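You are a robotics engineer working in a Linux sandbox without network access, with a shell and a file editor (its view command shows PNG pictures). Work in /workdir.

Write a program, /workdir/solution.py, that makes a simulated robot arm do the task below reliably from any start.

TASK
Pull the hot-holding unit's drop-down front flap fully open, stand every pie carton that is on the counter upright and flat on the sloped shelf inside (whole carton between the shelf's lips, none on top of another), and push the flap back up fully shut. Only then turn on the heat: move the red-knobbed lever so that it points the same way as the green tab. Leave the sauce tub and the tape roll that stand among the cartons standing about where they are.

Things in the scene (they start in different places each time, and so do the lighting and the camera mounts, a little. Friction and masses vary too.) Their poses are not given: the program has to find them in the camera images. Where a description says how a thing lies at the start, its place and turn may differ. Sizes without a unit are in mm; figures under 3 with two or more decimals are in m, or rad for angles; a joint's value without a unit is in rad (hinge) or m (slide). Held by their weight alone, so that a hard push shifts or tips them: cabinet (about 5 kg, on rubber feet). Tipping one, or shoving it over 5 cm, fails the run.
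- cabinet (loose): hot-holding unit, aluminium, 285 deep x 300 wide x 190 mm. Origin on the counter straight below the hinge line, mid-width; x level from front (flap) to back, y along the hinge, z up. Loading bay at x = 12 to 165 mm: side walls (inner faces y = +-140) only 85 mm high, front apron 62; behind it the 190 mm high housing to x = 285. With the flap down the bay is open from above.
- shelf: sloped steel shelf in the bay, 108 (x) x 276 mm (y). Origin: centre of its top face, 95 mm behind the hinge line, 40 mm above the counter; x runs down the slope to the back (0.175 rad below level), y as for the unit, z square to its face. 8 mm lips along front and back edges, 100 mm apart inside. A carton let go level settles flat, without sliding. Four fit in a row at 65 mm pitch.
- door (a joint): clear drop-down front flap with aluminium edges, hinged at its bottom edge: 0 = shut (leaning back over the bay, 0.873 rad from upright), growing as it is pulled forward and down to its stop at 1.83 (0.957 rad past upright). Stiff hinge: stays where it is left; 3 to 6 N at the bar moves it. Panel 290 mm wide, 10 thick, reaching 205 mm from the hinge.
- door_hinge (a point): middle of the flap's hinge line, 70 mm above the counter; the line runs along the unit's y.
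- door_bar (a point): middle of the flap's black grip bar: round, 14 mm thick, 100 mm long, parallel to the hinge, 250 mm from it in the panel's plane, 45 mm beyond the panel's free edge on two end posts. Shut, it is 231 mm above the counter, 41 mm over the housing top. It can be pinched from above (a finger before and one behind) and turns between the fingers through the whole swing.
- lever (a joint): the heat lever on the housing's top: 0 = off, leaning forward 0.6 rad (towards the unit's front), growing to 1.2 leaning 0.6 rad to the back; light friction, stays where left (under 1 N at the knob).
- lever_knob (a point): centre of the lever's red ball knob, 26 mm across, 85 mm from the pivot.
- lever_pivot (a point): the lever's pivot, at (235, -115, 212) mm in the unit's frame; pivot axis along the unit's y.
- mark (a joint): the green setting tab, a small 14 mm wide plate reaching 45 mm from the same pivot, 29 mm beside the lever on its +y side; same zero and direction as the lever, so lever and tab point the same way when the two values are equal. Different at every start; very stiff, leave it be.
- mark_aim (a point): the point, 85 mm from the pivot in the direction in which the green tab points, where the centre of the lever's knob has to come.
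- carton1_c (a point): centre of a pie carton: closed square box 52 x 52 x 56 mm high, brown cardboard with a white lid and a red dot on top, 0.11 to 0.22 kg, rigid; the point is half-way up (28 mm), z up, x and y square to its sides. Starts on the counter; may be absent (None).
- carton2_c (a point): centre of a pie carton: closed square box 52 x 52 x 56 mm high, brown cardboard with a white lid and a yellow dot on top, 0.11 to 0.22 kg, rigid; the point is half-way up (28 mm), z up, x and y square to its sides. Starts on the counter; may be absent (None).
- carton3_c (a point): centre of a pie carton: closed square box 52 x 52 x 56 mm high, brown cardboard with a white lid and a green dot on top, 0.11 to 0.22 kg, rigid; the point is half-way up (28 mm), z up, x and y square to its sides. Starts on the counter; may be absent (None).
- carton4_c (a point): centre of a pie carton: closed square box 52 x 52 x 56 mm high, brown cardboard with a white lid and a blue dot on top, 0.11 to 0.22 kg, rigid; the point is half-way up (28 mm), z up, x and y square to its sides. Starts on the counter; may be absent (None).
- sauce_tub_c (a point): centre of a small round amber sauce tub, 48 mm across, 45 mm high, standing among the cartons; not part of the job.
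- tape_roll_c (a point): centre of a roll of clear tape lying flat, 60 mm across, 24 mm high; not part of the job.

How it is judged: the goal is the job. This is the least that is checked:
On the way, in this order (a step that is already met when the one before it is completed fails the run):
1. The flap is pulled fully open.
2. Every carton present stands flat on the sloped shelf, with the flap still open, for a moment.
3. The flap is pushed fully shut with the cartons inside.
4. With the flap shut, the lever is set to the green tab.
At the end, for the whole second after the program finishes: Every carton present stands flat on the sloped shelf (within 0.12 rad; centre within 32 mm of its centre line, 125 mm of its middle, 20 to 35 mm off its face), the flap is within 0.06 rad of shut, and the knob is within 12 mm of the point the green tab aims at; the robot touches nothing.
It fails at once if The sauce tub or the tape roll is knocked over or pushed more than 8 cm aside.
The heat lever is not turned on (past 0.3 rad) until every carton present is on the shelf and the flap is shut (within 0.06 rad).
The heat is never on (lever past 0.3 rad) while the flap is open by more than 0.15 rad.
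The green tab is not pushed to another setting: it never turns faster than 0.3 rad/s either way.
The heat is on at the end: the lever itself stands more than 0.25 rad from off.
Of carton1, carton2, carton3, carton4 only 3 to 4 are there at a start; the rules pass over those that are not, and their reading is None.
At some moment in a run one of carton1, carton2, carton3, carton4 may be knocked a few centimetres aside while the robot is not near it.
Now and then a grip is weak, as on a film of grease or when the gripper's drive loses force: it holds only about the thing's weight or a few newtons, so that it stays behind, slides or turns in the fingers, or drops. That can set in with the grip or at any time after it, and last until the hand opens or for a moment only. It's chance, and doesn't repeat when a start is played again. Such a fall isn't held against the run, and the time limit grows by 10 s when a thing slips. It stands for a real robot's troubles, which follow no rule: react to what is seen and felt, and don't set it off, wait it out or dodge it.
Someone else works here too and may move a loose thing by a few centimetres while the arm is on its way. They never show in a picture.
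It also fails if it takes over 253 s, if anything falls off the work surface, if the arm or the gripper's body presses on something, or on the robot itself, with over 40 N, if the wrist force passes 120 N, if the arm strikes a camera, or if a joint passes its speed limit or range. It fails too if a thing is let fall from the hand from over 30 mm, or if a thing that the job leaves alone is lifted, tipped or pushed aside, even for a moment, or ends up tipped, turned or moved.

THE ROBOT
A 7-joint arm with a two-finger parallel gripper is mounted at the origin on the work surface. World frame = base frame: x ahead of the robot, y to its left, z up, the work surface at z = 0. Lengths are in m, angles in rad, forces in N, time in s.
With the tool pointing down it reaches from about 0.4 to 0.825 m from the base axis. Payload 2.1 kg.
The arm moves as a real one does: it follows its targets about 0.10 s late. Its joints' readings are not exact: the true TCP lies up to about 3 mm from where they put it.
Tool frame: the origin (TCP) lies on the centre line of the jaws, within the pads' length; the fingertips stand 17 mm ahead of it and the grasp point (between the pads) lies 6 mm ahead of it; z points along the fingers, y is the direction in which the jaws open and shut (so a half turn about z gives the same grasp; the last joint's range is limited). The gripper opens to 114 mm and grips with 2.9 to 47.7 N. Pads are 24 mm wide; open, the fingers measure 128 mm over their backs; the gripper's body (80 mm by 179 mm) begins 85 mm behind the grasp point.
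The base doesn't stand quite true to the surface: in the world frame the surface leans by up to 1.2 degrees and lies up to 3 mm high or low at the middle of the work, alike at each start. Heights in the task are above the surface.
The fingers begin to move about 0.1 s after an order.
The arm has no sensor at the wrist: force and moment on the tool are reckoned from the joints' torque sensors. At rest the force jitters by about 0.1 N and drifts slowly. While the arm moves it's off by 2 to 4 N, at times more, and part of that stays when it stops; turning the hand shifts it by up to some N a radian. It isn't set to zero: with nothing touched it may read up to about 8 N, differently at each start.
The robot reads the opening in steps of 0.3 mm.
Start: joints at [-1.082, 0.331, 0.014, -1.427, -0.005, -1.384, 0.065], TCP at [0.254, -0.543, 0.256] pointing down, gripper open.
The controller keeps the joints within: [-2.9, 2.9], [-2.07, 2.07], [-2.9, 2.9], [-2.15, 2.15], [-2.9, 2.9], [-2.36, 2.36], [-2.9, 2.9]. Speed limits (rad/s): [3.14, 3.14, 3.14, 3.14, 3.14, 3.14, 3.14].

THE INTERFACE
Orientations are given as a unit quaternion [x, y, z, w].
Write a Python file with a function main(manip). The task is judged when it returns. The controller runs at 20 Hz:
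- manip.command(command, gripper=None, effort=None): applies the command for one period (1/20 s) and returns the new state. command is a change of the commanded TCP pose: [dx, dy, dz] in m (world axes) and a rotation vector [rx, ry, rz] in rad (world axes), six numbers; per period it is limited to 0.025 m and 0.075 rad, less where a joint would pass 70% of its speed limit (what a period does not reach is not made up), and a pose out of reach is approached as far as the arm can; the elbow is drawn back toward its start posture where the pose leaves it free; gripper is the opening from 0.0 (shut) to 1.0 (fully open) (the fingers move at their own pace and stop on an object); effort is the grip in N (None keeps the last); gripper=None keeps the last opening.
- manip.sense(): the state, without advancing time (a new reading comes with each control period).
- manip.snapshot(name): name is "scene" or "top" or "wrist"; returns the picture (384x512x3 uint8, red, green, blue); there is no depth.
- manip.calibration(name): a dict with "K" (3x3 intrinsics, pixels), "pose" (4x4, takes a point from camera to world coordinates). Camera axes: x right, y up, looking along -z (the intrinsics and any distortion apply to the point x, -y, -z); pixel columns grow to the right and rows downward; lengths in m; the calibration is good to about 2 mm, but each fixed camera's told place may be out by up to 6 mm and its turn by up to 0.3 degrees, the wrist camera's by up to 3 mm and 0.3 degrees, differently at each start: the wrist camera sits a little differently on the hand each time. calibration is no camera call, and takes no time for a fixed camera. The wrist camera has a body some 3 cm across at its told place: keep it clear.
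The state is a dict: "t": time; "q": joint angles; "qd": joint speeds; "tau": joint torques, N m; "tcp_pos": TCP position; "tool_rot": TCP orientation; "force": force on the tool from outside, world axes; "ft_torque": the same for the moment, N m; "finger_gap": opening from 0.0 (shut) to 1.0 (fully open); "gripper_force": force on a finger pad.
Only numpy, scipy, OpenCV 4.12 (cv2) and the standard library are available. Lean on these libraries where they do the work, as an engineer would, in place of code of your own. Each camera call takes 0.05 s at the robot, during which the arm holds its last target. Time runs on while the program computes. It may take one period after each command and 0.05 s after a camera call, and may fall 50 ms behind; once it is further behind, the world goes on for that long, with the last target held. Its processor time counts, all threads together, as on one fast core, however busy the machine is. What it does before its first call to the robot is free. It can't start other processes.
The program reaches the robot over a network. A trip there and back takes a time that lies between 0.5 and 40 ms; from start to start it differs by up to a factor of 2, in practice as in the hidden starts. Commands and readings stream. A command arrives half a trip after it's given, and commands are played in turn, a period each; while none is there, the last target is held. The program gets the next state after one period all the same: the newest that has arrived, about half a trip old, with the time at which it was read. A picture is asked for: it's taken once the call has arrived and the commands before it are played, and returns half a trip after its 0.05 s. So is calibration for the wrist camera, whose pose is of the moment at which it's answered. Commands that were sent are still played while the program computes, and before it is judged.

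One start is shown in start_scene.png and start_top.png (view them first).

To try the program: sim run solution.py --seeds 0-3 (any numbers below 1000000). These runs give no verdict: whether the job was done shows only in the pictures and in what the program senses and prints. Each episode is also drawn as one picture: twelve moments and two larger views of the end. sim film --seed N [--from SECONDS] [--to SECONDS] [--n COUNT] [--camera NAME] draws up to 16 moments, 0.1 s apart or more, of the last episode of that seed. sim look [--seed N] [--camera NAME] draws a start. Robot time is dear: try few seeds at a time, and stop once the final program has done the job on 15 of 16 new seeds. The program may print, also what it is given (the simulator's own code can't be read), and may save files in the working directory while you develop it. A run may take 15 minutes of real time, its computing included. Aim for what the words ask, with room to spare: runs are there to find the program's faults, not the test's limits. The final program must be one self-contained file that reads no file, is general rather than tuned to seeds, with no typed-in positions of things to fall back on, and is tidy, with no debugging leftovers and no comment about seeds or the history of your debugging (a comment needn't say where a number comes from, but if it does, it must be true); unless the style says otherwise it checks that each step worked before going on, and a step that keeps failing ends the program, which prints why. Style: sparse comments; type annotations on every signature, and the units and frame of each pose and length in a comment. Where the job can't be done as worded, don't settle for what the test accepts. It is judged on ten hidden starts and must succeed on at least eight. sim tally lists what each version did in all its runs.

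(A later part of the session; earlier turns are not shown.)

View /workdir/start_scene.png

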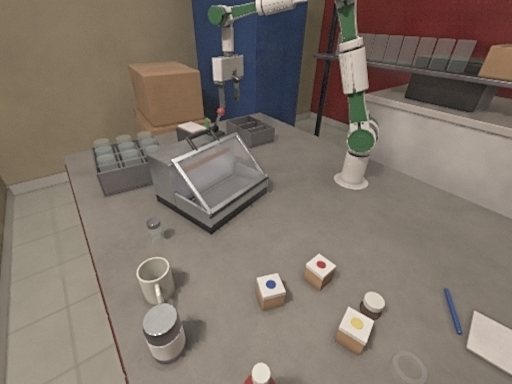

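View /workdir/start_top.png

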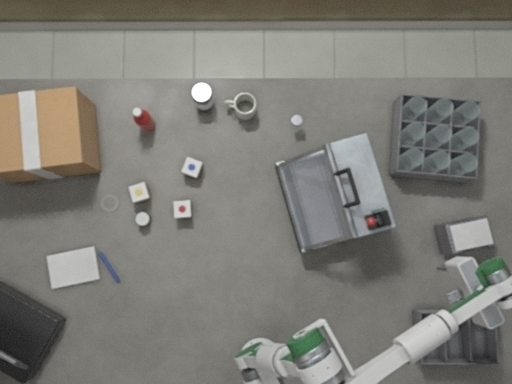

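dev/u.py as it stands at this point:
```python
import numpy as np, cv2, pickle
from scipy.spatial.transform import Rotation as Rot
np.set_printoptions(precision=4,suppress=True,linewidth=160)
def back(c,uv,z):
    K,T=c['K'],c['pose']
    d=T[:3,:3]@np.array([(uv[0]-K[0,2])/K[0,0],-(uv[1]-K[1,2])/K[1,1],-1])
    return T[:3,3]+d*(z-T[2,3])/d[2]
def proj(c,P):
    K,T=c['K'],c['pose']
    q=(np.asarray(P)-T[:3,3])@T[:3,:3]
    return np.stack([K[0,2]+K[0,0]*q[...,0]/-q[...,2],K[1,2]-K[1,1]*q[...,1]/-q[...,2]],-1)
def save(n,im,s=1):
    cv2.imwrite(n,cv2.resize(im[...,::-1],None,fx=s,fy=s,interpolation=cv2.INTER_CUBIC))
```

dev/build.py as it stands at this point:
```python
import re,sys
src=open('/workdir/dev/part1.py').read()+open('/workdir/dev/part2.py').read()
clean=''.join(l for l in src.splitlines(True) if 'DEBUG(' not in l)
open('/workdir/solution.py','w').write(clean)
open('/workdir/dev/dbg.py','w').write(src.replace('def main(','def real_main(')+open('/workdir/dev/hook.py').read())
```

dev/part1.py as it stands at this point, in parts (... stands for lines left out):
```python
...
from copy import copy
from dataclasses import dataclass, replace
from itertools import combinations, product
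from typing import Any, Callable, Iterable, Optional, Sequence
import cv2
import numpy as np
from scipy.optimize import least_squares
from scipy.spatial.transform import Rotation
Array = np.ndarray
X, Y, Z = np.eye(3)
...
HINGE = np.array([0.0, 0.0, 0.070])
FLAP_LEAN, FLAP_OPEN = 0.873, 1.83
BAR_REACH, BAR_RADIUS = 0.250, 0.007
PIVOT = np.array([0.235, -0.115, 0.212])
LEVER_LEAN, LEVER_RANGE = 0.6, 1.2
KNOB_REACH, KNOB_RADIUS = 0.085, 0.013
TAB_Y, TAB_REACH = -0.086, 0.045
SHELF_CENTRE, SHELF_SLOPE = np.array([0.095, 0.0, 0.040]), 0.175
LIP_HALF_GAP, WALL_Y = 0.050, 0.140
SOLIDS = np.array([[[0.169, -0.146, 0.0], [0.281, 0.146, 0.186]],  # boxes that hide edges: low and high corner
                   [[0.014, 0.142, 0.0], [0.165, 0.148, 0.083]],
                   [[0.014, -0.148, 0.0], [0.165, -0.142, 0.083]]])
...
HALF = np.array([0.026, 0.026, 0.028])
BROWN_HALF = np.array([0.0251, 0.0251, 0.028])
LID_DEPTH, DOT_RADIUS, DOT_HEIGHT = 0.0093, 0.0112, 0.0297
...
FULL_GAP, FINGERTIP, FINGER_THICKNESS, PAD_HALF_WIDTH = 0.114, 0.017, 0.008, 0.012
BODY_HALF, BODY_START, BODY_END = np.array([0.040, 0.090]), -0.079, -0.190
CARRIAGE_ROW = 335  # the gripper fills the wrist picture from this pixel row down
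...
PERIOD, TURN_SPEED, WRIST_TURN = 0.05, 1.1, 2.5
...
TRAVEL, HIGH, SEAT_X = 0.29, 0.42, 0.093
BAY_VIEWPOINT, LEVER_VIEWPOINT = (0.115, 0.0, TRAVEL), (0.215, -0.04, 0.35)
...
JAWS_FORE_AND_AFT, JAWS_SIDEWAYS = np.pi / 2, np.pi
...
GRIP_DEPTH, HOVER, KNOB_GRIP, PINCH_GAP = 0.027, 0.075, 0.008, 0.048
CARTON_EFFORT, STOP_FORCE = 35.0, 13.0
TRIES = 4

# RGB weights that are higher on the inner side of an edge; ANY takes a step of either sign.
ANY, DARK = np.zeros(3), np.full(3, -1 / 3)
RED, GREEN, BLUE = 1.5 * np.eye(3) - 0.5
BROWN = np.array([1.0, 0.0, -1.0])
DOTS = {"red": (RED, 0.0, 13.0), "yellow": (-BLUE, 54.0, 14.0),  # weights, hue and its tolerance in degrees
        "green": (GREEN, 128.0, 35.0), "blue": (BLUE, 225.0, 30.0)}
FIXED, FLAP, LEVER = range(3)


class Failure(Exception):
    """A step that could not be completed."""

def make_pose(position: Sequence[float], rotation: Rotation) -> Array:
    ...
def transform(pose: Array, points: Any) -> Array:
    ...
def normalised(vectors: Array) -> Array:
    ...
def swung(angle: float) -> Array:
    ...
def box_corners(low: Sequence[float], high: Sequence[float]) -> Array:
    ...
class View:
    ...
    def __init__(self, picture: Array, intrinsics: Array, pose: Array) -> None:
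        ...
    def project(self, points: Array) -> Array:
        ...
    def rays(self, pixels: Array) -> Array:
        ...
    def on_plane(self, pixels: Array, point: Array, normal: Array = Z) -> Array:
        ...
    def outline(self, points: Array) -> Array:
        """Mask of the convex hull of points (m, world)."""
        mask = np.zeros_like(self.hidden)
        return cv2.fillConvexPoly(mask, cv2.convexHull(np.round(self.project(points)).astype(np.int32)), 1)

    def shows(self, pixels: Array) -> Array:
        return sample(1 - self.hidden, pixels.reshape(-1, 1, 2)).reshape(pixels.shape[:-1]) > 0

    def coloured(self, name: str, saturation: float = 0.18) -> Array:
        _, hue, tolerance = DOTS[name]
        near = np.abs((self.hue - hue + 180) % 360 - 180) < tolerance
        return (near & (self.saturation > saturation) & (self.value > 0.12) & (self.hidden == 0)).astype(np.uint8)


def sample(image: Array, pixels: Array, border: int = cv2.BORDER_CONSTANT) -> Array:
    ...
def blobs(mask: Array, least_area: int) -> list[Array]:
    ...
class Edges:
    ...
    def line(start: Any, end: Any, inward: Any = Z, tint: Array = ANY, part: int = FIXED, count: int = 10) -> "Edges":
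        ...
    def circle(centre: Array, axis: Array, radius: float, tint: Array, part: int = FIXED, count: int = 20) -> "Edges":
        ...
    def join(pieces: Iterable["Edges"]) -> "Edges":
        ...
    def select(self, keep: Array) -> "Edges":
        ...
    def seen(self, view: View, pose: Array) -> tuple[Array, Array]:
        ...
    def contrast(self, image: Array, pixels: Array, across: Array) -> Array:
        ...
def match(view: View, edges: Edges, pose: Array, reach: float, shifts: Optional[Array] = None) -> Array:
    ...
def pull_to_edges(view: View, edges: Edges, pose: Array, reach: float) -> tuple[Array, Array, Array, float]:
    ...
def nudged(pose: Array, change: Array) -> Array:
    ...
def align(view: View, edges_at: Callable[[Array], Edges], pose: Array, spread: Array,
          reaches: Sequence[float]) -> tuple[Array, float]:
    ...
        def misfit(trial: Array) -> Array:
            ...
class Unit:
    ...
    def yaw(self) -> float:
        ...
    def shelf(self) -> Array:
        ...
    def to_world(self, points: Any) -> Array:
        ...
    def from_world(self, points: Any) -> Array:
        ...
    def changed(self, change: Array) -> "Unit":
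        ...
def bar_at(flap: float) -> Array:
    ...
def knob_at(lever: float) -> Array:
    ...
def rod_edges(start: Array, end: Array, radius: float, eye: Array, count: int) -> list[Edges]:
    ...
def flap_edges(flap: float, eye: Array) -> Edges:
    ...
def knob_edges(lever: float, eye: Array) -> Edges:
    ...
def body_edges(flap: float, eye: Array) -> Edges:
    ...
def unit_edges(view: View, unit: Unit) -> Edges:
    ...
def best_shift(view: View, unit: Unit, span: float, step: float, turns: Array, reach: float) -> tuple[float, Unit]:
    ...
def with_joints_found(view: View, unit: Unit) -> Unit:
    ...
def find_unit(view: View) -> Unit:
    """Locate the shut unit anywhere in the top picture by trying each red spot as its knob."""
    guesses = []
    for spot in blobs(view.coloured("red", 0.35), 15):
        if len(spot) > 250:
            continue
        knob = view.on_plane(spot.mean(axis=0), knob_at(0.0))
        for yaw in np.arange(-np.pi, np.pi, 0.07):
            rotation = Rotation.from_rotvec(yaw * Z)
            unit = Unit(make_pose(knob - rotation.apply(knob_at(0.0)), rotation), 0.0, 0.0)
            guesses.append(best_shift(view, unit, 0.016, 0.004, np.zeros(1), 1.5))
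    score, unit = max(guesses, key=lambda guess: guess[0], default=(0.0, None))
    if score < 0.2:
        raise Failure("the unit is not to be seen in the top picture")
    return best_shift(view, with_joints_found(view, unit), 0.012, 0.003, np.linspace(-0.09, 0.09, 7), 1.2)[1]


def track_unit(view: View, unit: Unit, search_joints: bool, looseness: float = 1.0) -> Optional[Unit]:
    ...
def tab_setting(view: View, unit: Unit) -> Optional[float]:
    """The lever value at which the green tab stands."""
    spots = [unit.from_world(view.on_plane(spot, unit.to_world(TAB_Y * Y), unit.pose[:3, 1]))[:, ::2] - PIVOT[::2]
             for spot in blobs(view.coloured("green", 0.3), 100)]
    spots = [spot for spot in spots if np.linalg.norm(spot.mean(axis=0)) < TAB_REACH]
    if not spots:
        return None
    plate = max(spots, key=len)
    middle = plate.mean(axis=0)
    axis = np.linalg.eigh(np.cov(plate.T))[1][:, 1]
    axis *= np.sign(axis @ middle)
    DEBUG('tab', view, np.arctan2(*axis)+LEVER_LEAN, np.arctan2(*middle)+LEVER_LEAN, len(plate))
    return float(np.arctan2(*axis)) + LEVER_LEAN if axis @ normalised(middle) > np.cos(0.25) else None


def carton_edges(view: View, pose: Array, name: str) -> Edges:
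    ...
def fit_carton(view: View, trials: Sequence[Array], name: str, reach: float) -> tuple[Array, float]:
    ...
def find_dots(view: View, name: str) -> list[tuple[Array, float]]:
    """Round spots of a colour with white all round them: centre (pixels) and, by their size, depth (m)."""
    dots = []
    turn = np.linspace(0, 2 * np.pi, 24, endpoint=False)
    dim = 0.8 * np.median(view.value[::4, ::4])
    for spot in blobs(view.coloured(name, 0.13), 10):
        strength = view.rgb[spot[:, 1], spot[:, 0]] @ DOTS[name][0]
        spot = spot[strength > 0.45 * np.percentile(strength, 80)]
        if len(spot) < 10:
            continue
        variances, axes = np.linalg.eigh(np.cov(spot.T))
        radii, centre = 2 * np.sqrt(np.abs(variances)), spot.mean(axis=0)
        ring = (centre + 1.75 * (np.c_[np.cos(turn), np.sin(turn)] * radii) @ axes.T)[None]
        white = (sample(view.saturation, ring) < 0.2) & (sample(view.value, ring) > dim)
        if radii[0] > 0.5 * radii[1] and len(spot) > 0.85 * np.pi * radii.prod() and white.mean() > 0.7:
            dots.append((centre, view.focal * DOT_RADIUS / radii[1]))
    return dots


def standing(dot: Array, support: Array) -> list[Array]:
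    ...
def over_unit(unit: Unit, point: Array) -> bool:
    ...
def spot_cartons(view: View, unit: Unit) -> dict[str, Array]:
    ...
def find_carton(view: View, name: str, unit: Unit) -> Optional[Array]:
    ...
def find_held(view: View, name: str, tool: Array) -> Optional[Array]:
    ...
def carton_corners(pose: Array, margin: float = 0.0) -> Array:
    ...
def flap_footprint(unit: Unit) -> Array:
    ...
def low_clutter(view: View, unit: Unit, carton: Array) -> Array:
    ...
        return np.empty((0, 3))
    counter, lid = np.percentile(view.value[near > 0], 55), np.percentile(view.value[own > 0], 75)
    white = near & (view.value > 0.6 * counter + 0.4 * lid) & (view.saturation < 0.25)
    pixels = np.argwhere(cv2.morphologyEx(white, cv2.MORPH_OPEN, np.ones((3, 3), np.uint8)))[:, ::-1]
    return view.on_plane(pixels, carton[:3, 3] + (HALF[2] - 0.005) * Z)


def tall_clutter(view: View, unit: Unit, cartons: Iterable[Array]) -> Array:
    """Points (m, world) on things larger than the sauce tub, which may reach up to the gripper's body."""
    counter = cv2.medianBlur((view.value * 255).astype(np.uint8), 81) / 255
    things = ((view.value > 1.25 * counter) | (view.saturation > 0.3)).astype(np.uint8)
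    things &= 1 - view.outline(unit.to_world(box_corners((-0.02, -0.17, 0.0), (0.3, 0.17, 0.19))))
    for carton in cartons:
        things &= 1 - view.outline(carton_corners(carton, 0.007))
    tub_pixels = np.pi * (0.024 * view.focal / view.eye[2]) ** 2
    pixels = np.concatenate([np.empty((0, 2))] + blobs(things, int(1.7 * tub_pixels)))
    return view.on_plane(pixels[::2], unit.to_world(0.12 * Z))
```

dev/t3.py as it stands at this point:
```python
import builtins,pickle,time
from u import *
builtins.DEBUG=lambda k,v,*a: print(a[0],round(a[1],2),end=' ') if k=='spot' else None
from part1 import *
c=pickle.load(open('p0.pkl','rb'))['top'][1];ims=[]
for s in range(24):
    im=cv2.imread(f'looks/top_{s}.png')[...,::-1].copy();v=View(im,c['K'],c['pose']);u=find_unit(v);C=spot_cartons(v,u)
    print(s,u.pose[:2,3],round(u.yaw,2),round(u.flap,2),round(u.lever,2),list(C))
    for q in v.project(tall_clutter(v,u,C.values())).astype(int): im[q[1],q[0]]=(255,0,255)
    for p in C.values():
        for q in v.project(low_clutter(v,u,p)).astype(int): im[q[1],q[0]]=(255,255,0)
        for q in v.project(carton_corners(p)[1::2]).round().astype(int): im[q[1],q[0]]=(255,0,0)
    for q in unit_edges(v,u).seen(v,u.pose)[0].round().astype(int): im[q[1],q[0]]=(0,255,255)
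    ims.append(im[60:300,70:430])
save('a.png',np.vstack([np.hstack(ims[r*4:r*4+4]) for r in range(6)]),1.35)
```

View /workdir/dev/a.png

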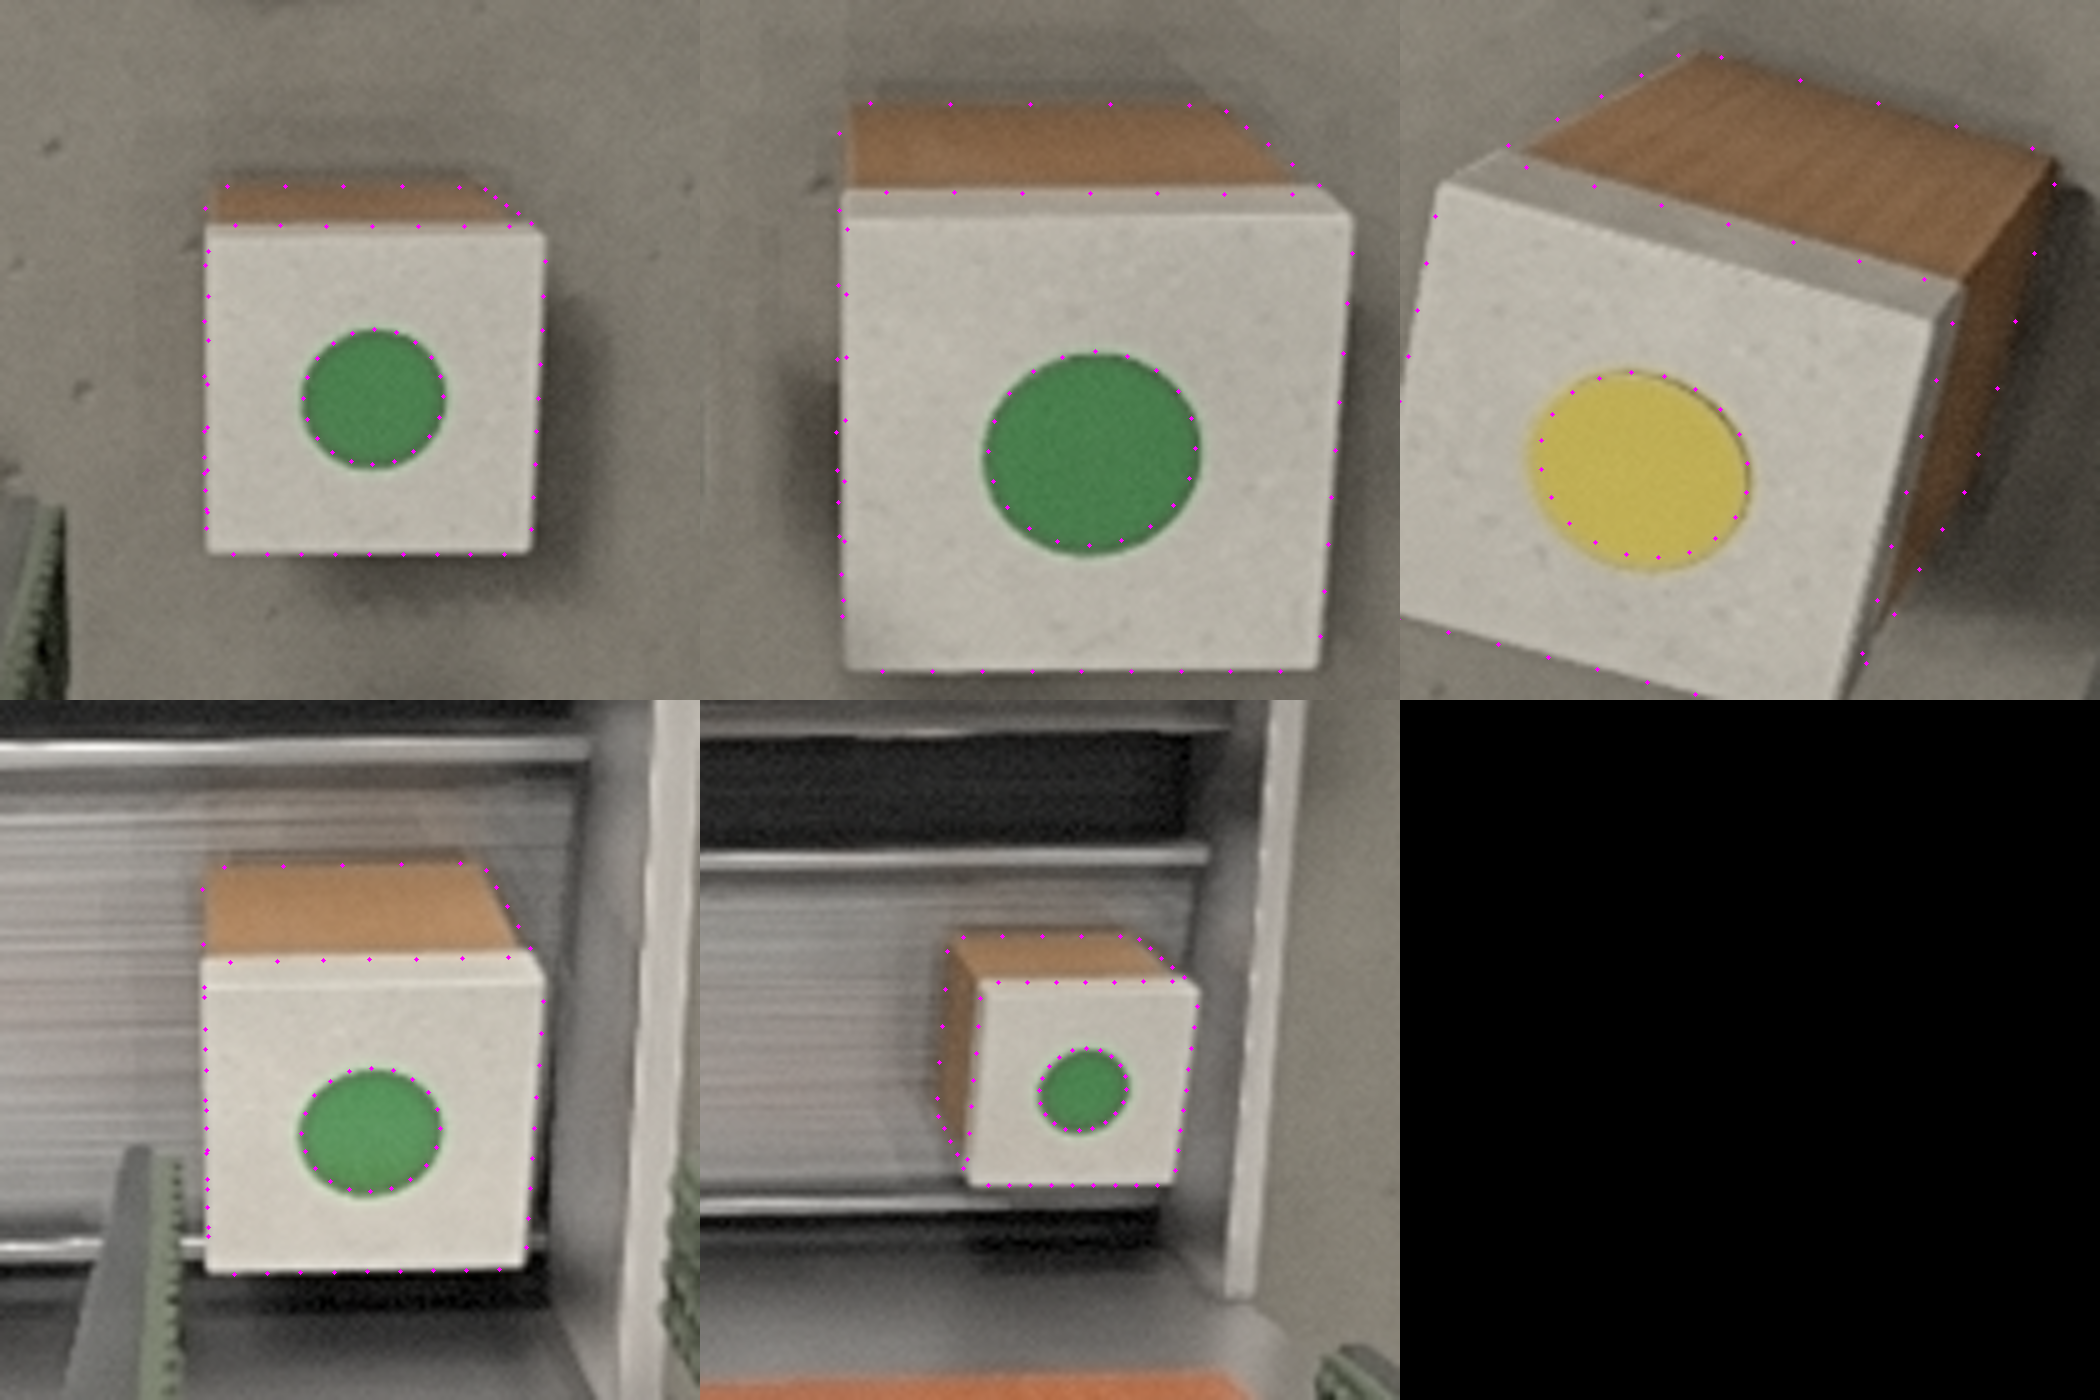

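```bash
cd /workdir/dev; cat > t4.py <<'E'
import builtins,pickle,time
from u import *
builtins.DEBUG=lambda *a:None
from part1 import *
c=pickle.load(open('p0.pkl','rb'))['top'][1];ims=[]
for s,(x,y) in [(3,(156,171)),(9,(177,222)),(15,(394,218)),(20,(378,219)),(2,(381,217)),(14,(376,202))]:
    im=cv2.imread(f'looks/top_{s}.png')[...,::-1].copy();v=View(im,c['K'],c['pose'])
    print(s,np.median(im.reshape(-1,3),axis=0),im[y,x]);print(v.hue[y,x-5:x+6].round(),v.saturation[y,x-5:x+6].round(2))
    ims.append(im[y-30:y+30,x-30:x+30])
save('a.png',np.hstack(ims),5)
E
python3 t4.py
```

View /workdir/dev/a.png

```text
3 [131. 132. 127.] [193 177 135]
[14. 33. 38. 40. 40. 40. 40. 40. 38. 33. 12.] [0.02 0.07 0.14 0.2  0.24 0.26 0.25 0.2  0.14 0.07 0.02]
9 [133. 133. 127.] [194 176 132]
[ 30.  37.  39.  40.  41.  40.  39.  36.  30.   8. 298.] [0.08 0.15 0.22 0.27 0.29 0.27 0.23 0.15 0.08 0.03 0.02]
15 [130. 129. 126.] [194 131 132]
[355. 356. 356. 357. 356. 356. 355. 354. 351. 345. 331.] [0.25 0.3  0.33 0.33 0.33 0.32 0.3  0.26 0.2  0.13 0.07]
20 [117. 115. 112.] [95 73 74]
[219. 246. 312. 341. 349. 352. 355. 356. 356. 357. 356.] [0.04 0.03 0.04 0.1  0.16 0.22 0.26 0.29 0.31 0.32 0.31]
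2 [118. 116. 115.] [142  73  75]
[354. 356. 357. 357. 357. 357. 357. 357. 357. 354. 348.] [0.35 0.38 0.41 0.42 0.45 0.47 0.48 0.47 0.43 0.35 0.25]
14 [115. 112. 112.] [148  71  71]
[358. 359. 359. 360. 360. 360. 360. 359. 359. 358. 356.] [0.43 0.49 0.51 0.51 0.5  0.5  0.49 0.46 0.43 0.4  0.32]
```

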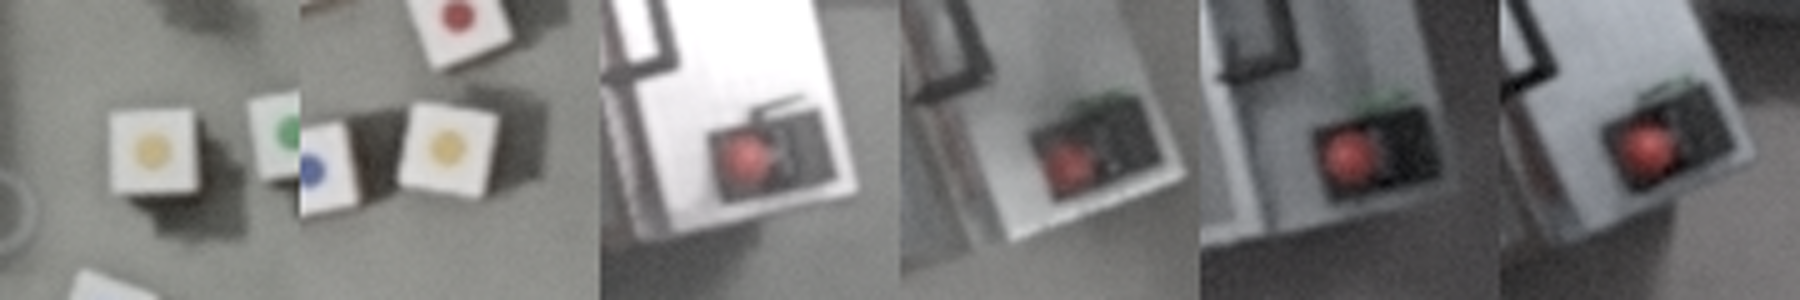

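```bash
cd /workdir/dev; python3 - <<'E'
s=open('part1.py').read()
s=s.replace('(RED, 0.0, 13.0), "yellow": (-BLUE, 54.0, 14.0)','(RED, 355.0, 22.0), "yellow": (-BLUE, 55.0, 25.0)').replace('(GREEN, 128.0, 35.0), "blue": (BLUE, 225.0, 30.0)','(GREEN, 130.0, 45.0), "blue": (BLUE, 225.0, 40.0)')
s=s.replace('def coloured(self, name: str, saturation: float = 0.18) -> Array:\n        _, hue, tolerance = DOTS[name]','''def spots(self, name: str, saturations: Sequence[float], least_area: int) -> list[Array]:
        """The pixels of each region of a colour, cut out at each of several saturations."""
        _, hue, tolerance = DOTS[name]''')
s=s.replace('''        near = np.abs((self.hue - hue + 180) % 360 - 180) < tolerance
        return (near & (self.saturation > saturation) & (self.value > 0.12) & (self.hidden == 0)).astype(np.uint8)''','''        near = (np.abs((self.hue - hue + 180) % 360 - 180) < tolerance) & (self.value > 0.12) & (self.hidden == 0)
        return [spot for least in saturations for spot in blobs((near & (self.saturation > least)).astype(np.uint8), least_area)]''')
s=s.replace('''    guesses = []
    for spot in blobs(view.coloured("red", 0.35), 15):
        if len(spot) > 250:
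            continue
        knob = view.on_plane(spot.mean(axis=0), knob_at(0.0))
''','''    guesses, tried = [], []
    for spot in view.spots("red", (0.3, 0.17), 20):
        knob = view.on_plane(spot.mean(axis=0), knob_at(0.0))
        if np.ptp(spot, axis=0).max() > 20 or any(np.linalg.norm(knob - other) < 0.008 for other in tried):
            continue
        tried.append(knob)
''')
s=s.replace('''    return best_shift(view, with_joints_found(view, unit), 0.012, 0.003, np.linspace(-0.09, 0.09, 7), 1.2)[1]''','''    DEBUG('top', view, score, max([g[0] for g in guesses if np.linalg.norm(g[1].pose[:3,3]-unit.pose[:3,3])>.06]+[0]))
    return best_shift(view, unit, 0.012, 0.003, np.linspace(-0.09, 0.09, 7), 1.2)[1]''')
s=s.replace("unit = Unit(make_pose(knob - rotation.apply(knob_at(0.0)), rotation), 0.0, 0.0)","unit = Unit(make_pose(knob - rotation.apply(knob_at(0.06)), rotation), 0.03, 0.06)").replace("spot.mean(axis=0), knob_at(0.0))","spot.mean(axis=0), knob_at(0.06))")
s=s.replace('blobs(view.coloured("green", 0.3), 100)','view.spots("green", (0.2,), 100)')
s=s.replace('''    for spot in blobs(view.coloured(name, 0.13), 10):''','''    for spot in view.spots(name, (0.12, 0.25), 10):''')
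s=s.replace('''        ring = (centre + 1.75''','''        if any(np.linalg.norm(centre - other) < 3 for other, _ in dots):
            continue
        ring = (centre + 1.75''')
open('part1.py','w').write(s)
s=open('t3.py').read().replace("if k=='spot' else None","if k=='spot' else print(np.round(a,2),end=' ') if k=='top' else None").replace("u=find_unit(v)","t=time.time();u=find_unit(v);print(round(time.time()-t,1),end=' ')")
open('t3.py','w').write(s)
E
OMP_NUM_THREADS=1 python3 t3.py
```

View /workdir/dev/a.png

```text
[0.78 0.36] 0.6 red 0.3 yellow 0.89 green 0.9 blue 0.89 0 [ 0.5216 -0.0815] -1.32 0.03 0.06 ['yellow', 'green', 'blue']
[0.82 0.38] 0.6 red 0.89 yellow 0.9 green 0.3 blue 0.9 1 [ 0.4836 -0.0957] -1.11 0.03 0.06 ['red', 'yellow', 'blue']
[0.63 0.29] 0.9 red 0.83 yellow 0.83 green 0.83 blue 0.82 2 [ 0.5168 -0.1173] -1.35 0.03 0.06 ['red', 'yellow', 'green', 'blue']
[0.7  0.25] 0.9 red 0.88 yellow 0.89 green 0.9 blue 0.88 3 [ 0.5314 -0.1527] -1.25 0.03 0.06 ['red', 'yellow', 'green', 'blue']
[0.74 0.32] 0.9 red 0.92 yellow 0.91 green 0.9 blue 0.9 4 [ 0.51  -0.133] -1.35 0.03 0.06 ['red', 'yellow', 'green', 'blue']
[0.67 0.27] 0.6 red 0.3 yellow 0.88 green 0.9 blue 0.88 5 [ 0.5661 -0.1135] -1.28 0.03 0.06 ['yellow', 'green', 'blue']
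[0.61 0.27] 0.6 red 0.3 yellow 0.81 green 0.81 blue 0.78 6 [ 0.5353 -0.1111] -1.28 0.03 0.06 ['yellow', 'green', 'blue']
[0.72 0.27] 0.6 red 0.89 yellow 0.89 green 0.89 blue 0.9 7 [ 0.5827 -0.0675] -1.32 0.03 0.06 ['red', 'yellow', 'green', 'blue']
[0.75 0.33] 0.9 red 0.84 yellow 0.83 green 0.3 blue 0.88 8 [ 0.4885 -0.1175] -1.18 0.03 0.06 ['red', 'yellow', 'blue']
[0.76 0.3 ] 0.9 red 0.93 yellow 0.95 green 0.92 blue 0.92 9 [ 0.5254 -0.1086] -1.14 0.03 0.06 ['red', 'yellow', 'green', 'blue']
[0.77 0.36] 0.9 red 0.86 yellow 0.86 green 0.87 blue 0.86 10 [ 0.5358 -0.1419] -1.35 0.03 0.06 ['red', 'yellow', 'green', 'blue']
[0.65 0.34] 0.9 red 0.92 yellow 0.3 green 0.92 blue 0.92 11 [ 0.4988 -0.0843] -1.28 0.03 0.06 ['red', 'green', 'blue']
[0.8  0.34] 0.9 red 0.85 yellow 0.82 green 0.86 blue 0.84 12 [ 0.5533 -0.0331] -1.32 0.03 0.06 ['red', 'yellow', 'green', 'blue']
[0.71 0.33] 0.9 red 0.86 yellow 0.87 green 0.87 blue 0.83 13 [ 0.5106 -0.1226] -1.28 0.03 0.06 ['red', 'yellow', 'green', 'blue']
[0.7  0.33] 0.9 red 0.87 yellow 0.83 green 0.88 blue 0.83 14 [ 0.5107 -0.0898] -1.11 0.03 0.06 ['red', 'yellow', 'green', 'blue']
[0.76 0.35] 0.6 red 0.3 yellow 0.86 green 0.88 blue 0.88 15 [ 0.5128 -0.1507] -1.35 0.03 0.06 ['yellow', 'green', 'blue']
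[0.79 0.35] 0.9 red 0.86 yellow 0.84 green 0.86 blue 0.3 16 [ 0.5002 -0.1259] -1.25 0.03 0.06 ['red', 'yellow', 'green']
[0.66 0.31] 0.9 red 0.87 yellow 0.86 green 0.87 blue 0.85 17 [ 0.5555 -0.1641] -1.28 0.03 0.06 ['red', 'yellow', 'green', 'blue']
[0.68 0.3 ] 0.9 red 0.86 yellow 0.85 green 0.86 blue 0.81 18 [ 0.4849 -0.1213] -1.36 0.03 0.06 ['red', 'yellow', 'green', 'blue']
[0.82 0.35] 0.9 red 0.9 yellow 0.87 green 0.87 blue 0.3 19 [ 0.5195 -0.0398] -1.32 0.03 0.06 ['red', 'yellow', 'green']
[0.63 0.27] 0.9 red 0.87 yellow 0.3 green 0.89 blue 0.86 20 [ 0.4705 -0.1104] -1.18 0.03 0.06 ['red', 'green', 'blue']
[0.64 0.24] 0.9 red 0.85 yellow 0.3 green 0.82 blue 0.84 21 [ 0.4814 -0.1139] -1.29 0.03 0.06 ['red', 'green', 'blue']
[0.7  0.28] 0.9 red 0.91 yellow 0.88 green 0.92 blue 0.87 22 [ 0.4938 -0.164 ] -1.18 0.03 0.06 ['red', 'yellow', 'green', 'blue']
[0.81 0.37] 0.9 red 0.86 yellow 0.83 green 0.3 blue 0.87 23 [ 0.5213 -0.083 ] -1.35 0.03 0.06 ['red', 'yellow', 'blue']
```

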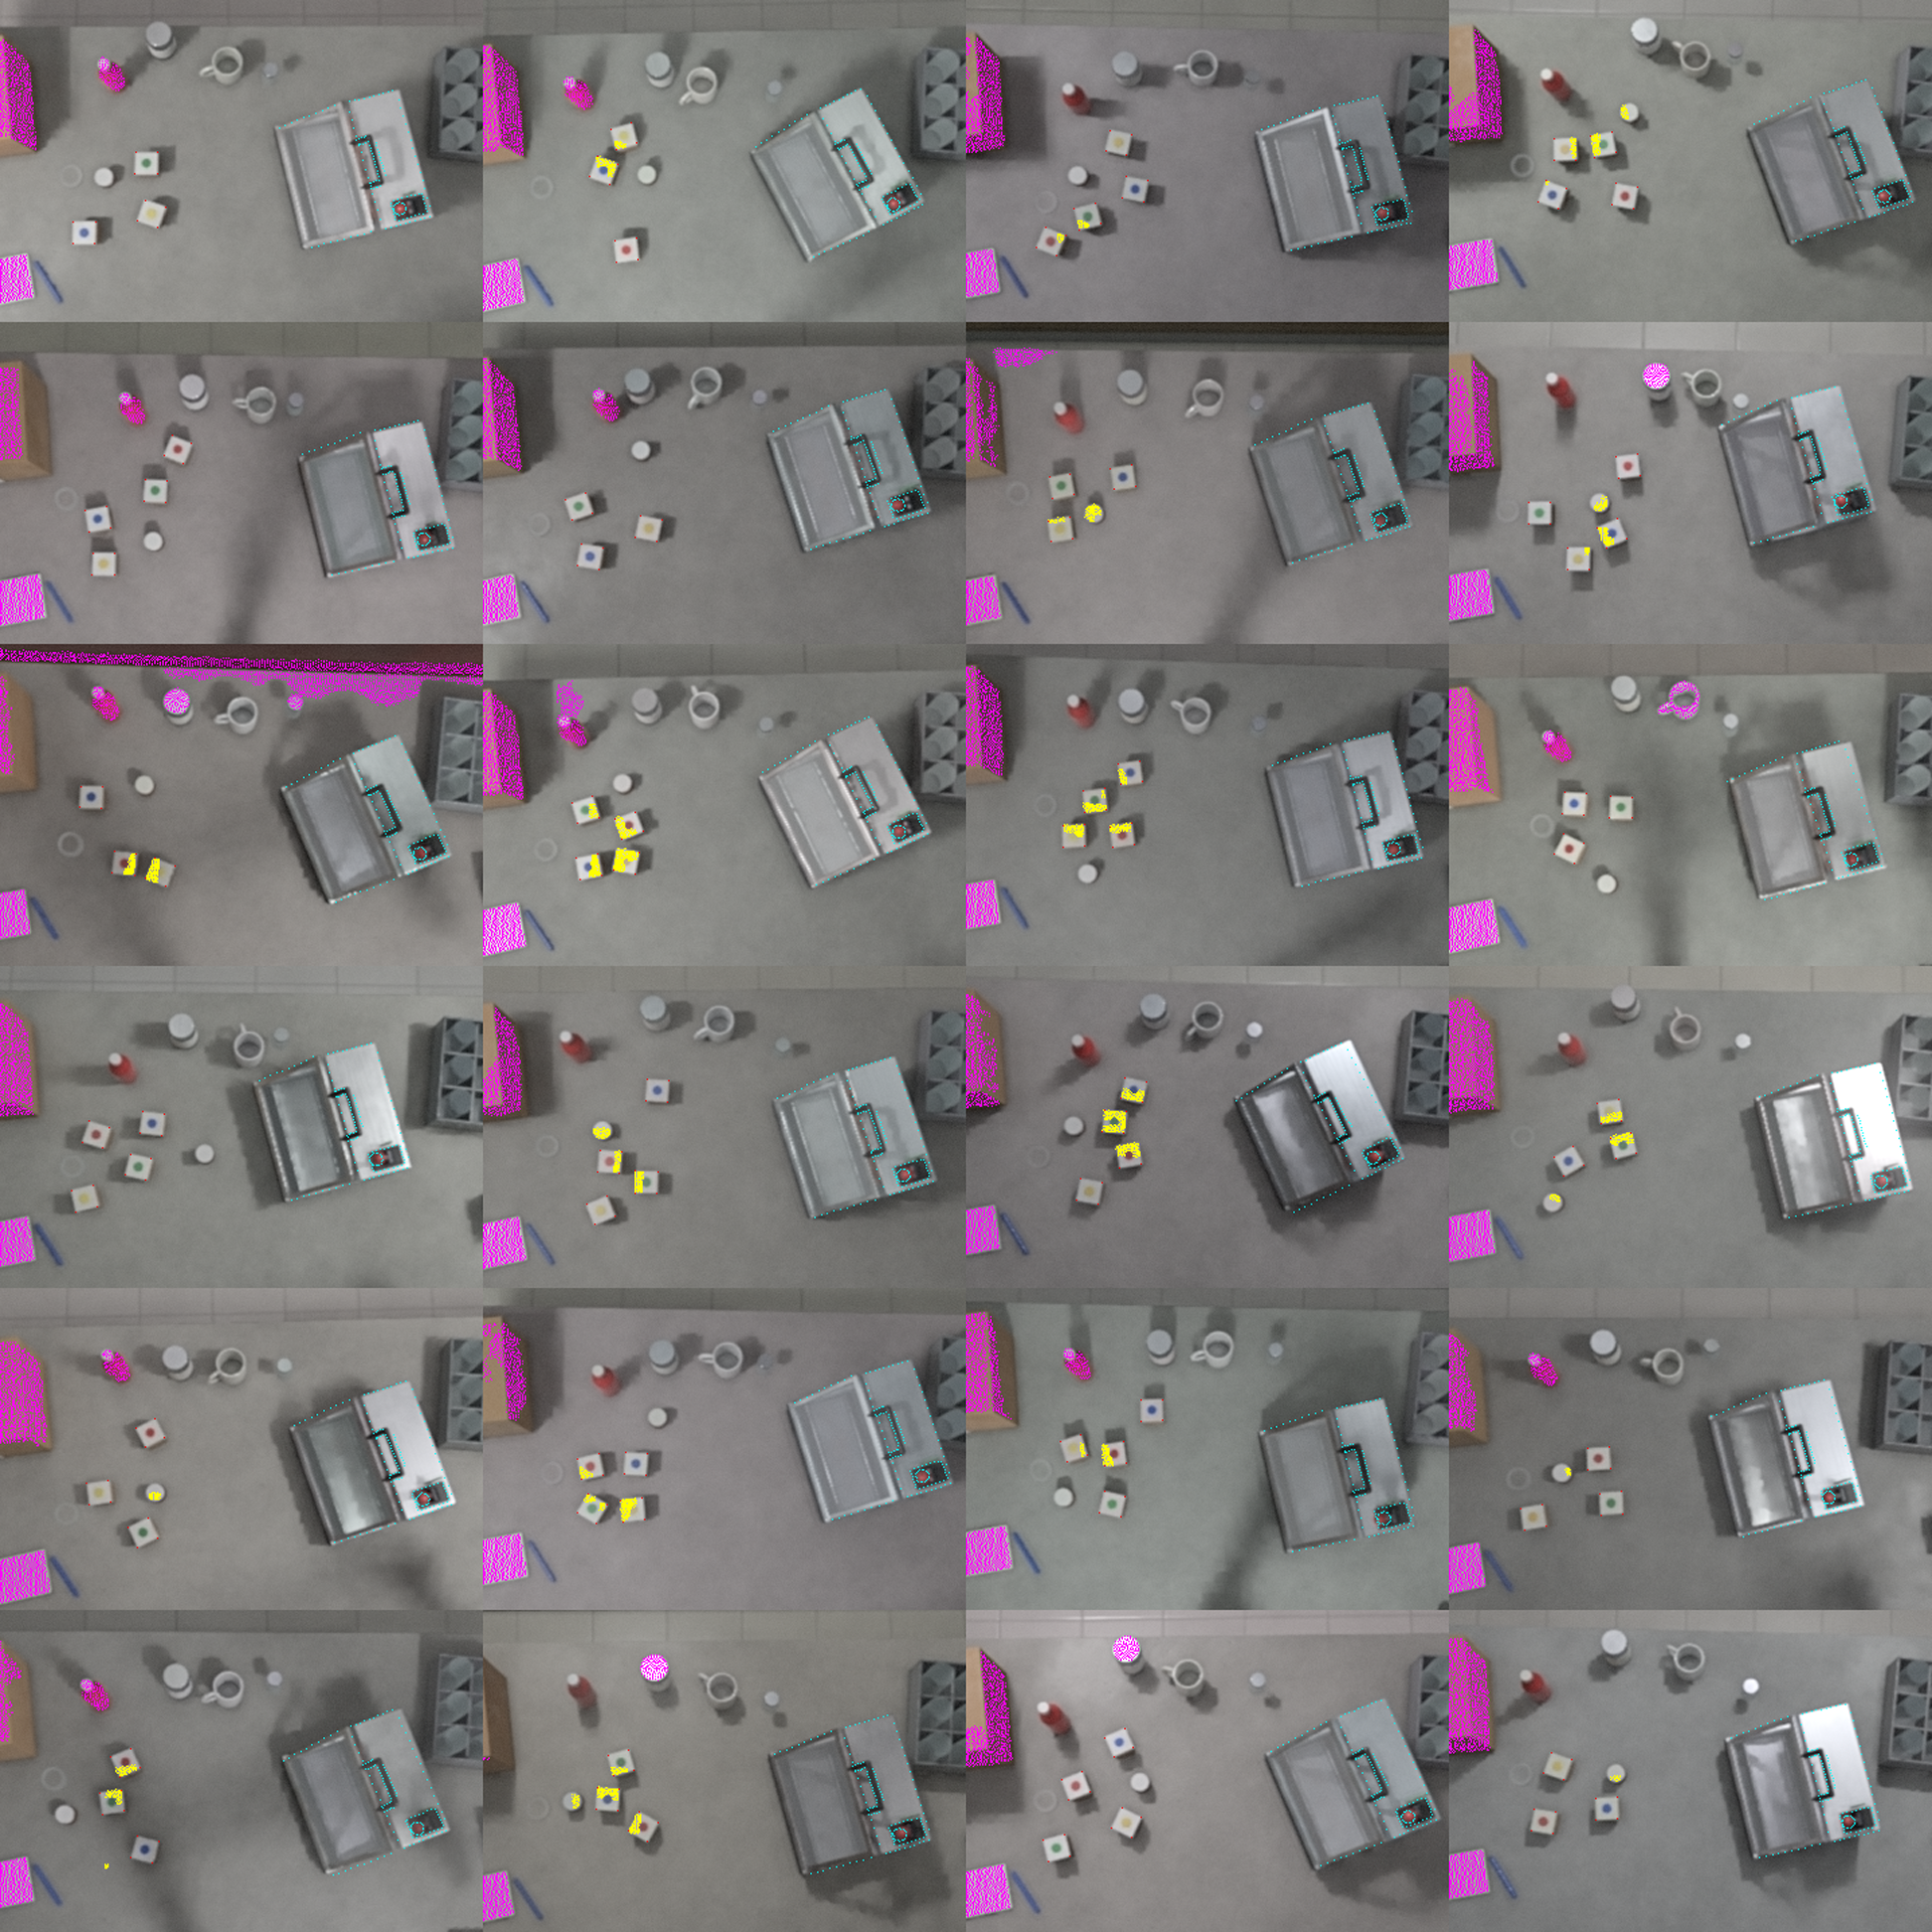

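```bash
cd /workdir/dev; python3 - <<'E'
from u import *
from scipy.optimize import least_squares
d=pickle.load(open('p0.pkl','rb'))
for n,a,b in [('jar',(188,85),(160,331)),('bottle',(147.5,107),(233,343)),('mug',(239,107),(163,267))]:
    r=least_squares(lambda p:np.r_[proj(d['top'][1],p)-a,proj(d['scene'][1],p)-b],[.7,.2,.1]);print(n,r.x,r.fun)
s=open('part1.py').read()
a=s.index('def tall_clutter')
s=s[:a]+'''def tall_clutter(view: View, unit: Unit, cartons: Iterable[Array]) -> Array:
    """Points (m, world) on things wider than the sauce tub, which may reach up to the gripper's body."""
    counter = cv2.medianBlur((view.value * 255).astype(np.uint8), 81) / 255
    things = ((view.value > 1.15 * counter) | (view.saturation > 0.2)).astype(np.uint8)
    things &= 1 - view.outline(unit.to_world(box_corners((-0.02, -0.17, 0.0), (0.3, 0.17, 0.19))))
    for carton in cartons:
        things &= 1 - view.outline(carton_corners(carton, 0.007))
    things = cv2.morphologyEx(things, cv2.MORPH_OPEN, np.ones((2, 2), np.uint8))
    things = cv2.morphologyEx(things, cv2.MORPH_CLOSE, np.ones((5, 5), np.uint8))
    shapes = [view.on_plane(spot, unit.to_world(0.12 * Z)) for spot in blobs(things, 100)]
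    wide = [shape[::2] for shape in shapes if cv2.minEnclosingCircle(shape[:, :2].astype(np.float32))[1] > 0.032]
    return np.concatenate([np.empty((0, 3))] + wide)
'''
open('part1.py','w').write(s)
E
OMP_NUM_THREADS=1 python3 t3.py >/dev/null; python3 build.py; cd ..; time sim run dev/dbg.py --seeds 3
```

View /workdir/dev/a.png

```text
jar [0.8842 0.2292 0.119 ] [-0.8703  1.9528 -1.1651 -0.1308]
bottle [0.7975 0.347  0.1735] [-1.1275  1.42   -0.9106 -0.1126]
mug [0.8259 0.0644 0.0875] [-0.172   0.3972 -0.3085 -0.0345]
seed 3: ran (64.77 s, 2.38 s of it while the program computed)
  peaks (forces smoothed over 0.04 s; joint_speed as a share of its limit): {'wrist_N': 21.39, 'joint_speed': 0.5}; upsets: ['carton4 knocked at 31.0 s']
  printed:
       4.5 flap at 0.042 rad
      19.0 flap at 1.843 rad
      40.5 on the shelf: nothing
      58.5 the blue carton's way down is blocked
      60.6 the blue carton's way down is blocked
      62.7 the blue carton's way down is blocked
      63.5 stopped: the blue carton does not go into its slot
    tag 01f863
seed 3 drawn, picture: /workdir/pics/film_4_3.png
1 run

real	1m35.643s
user	0m0.034s
sys	0m0.000s
```

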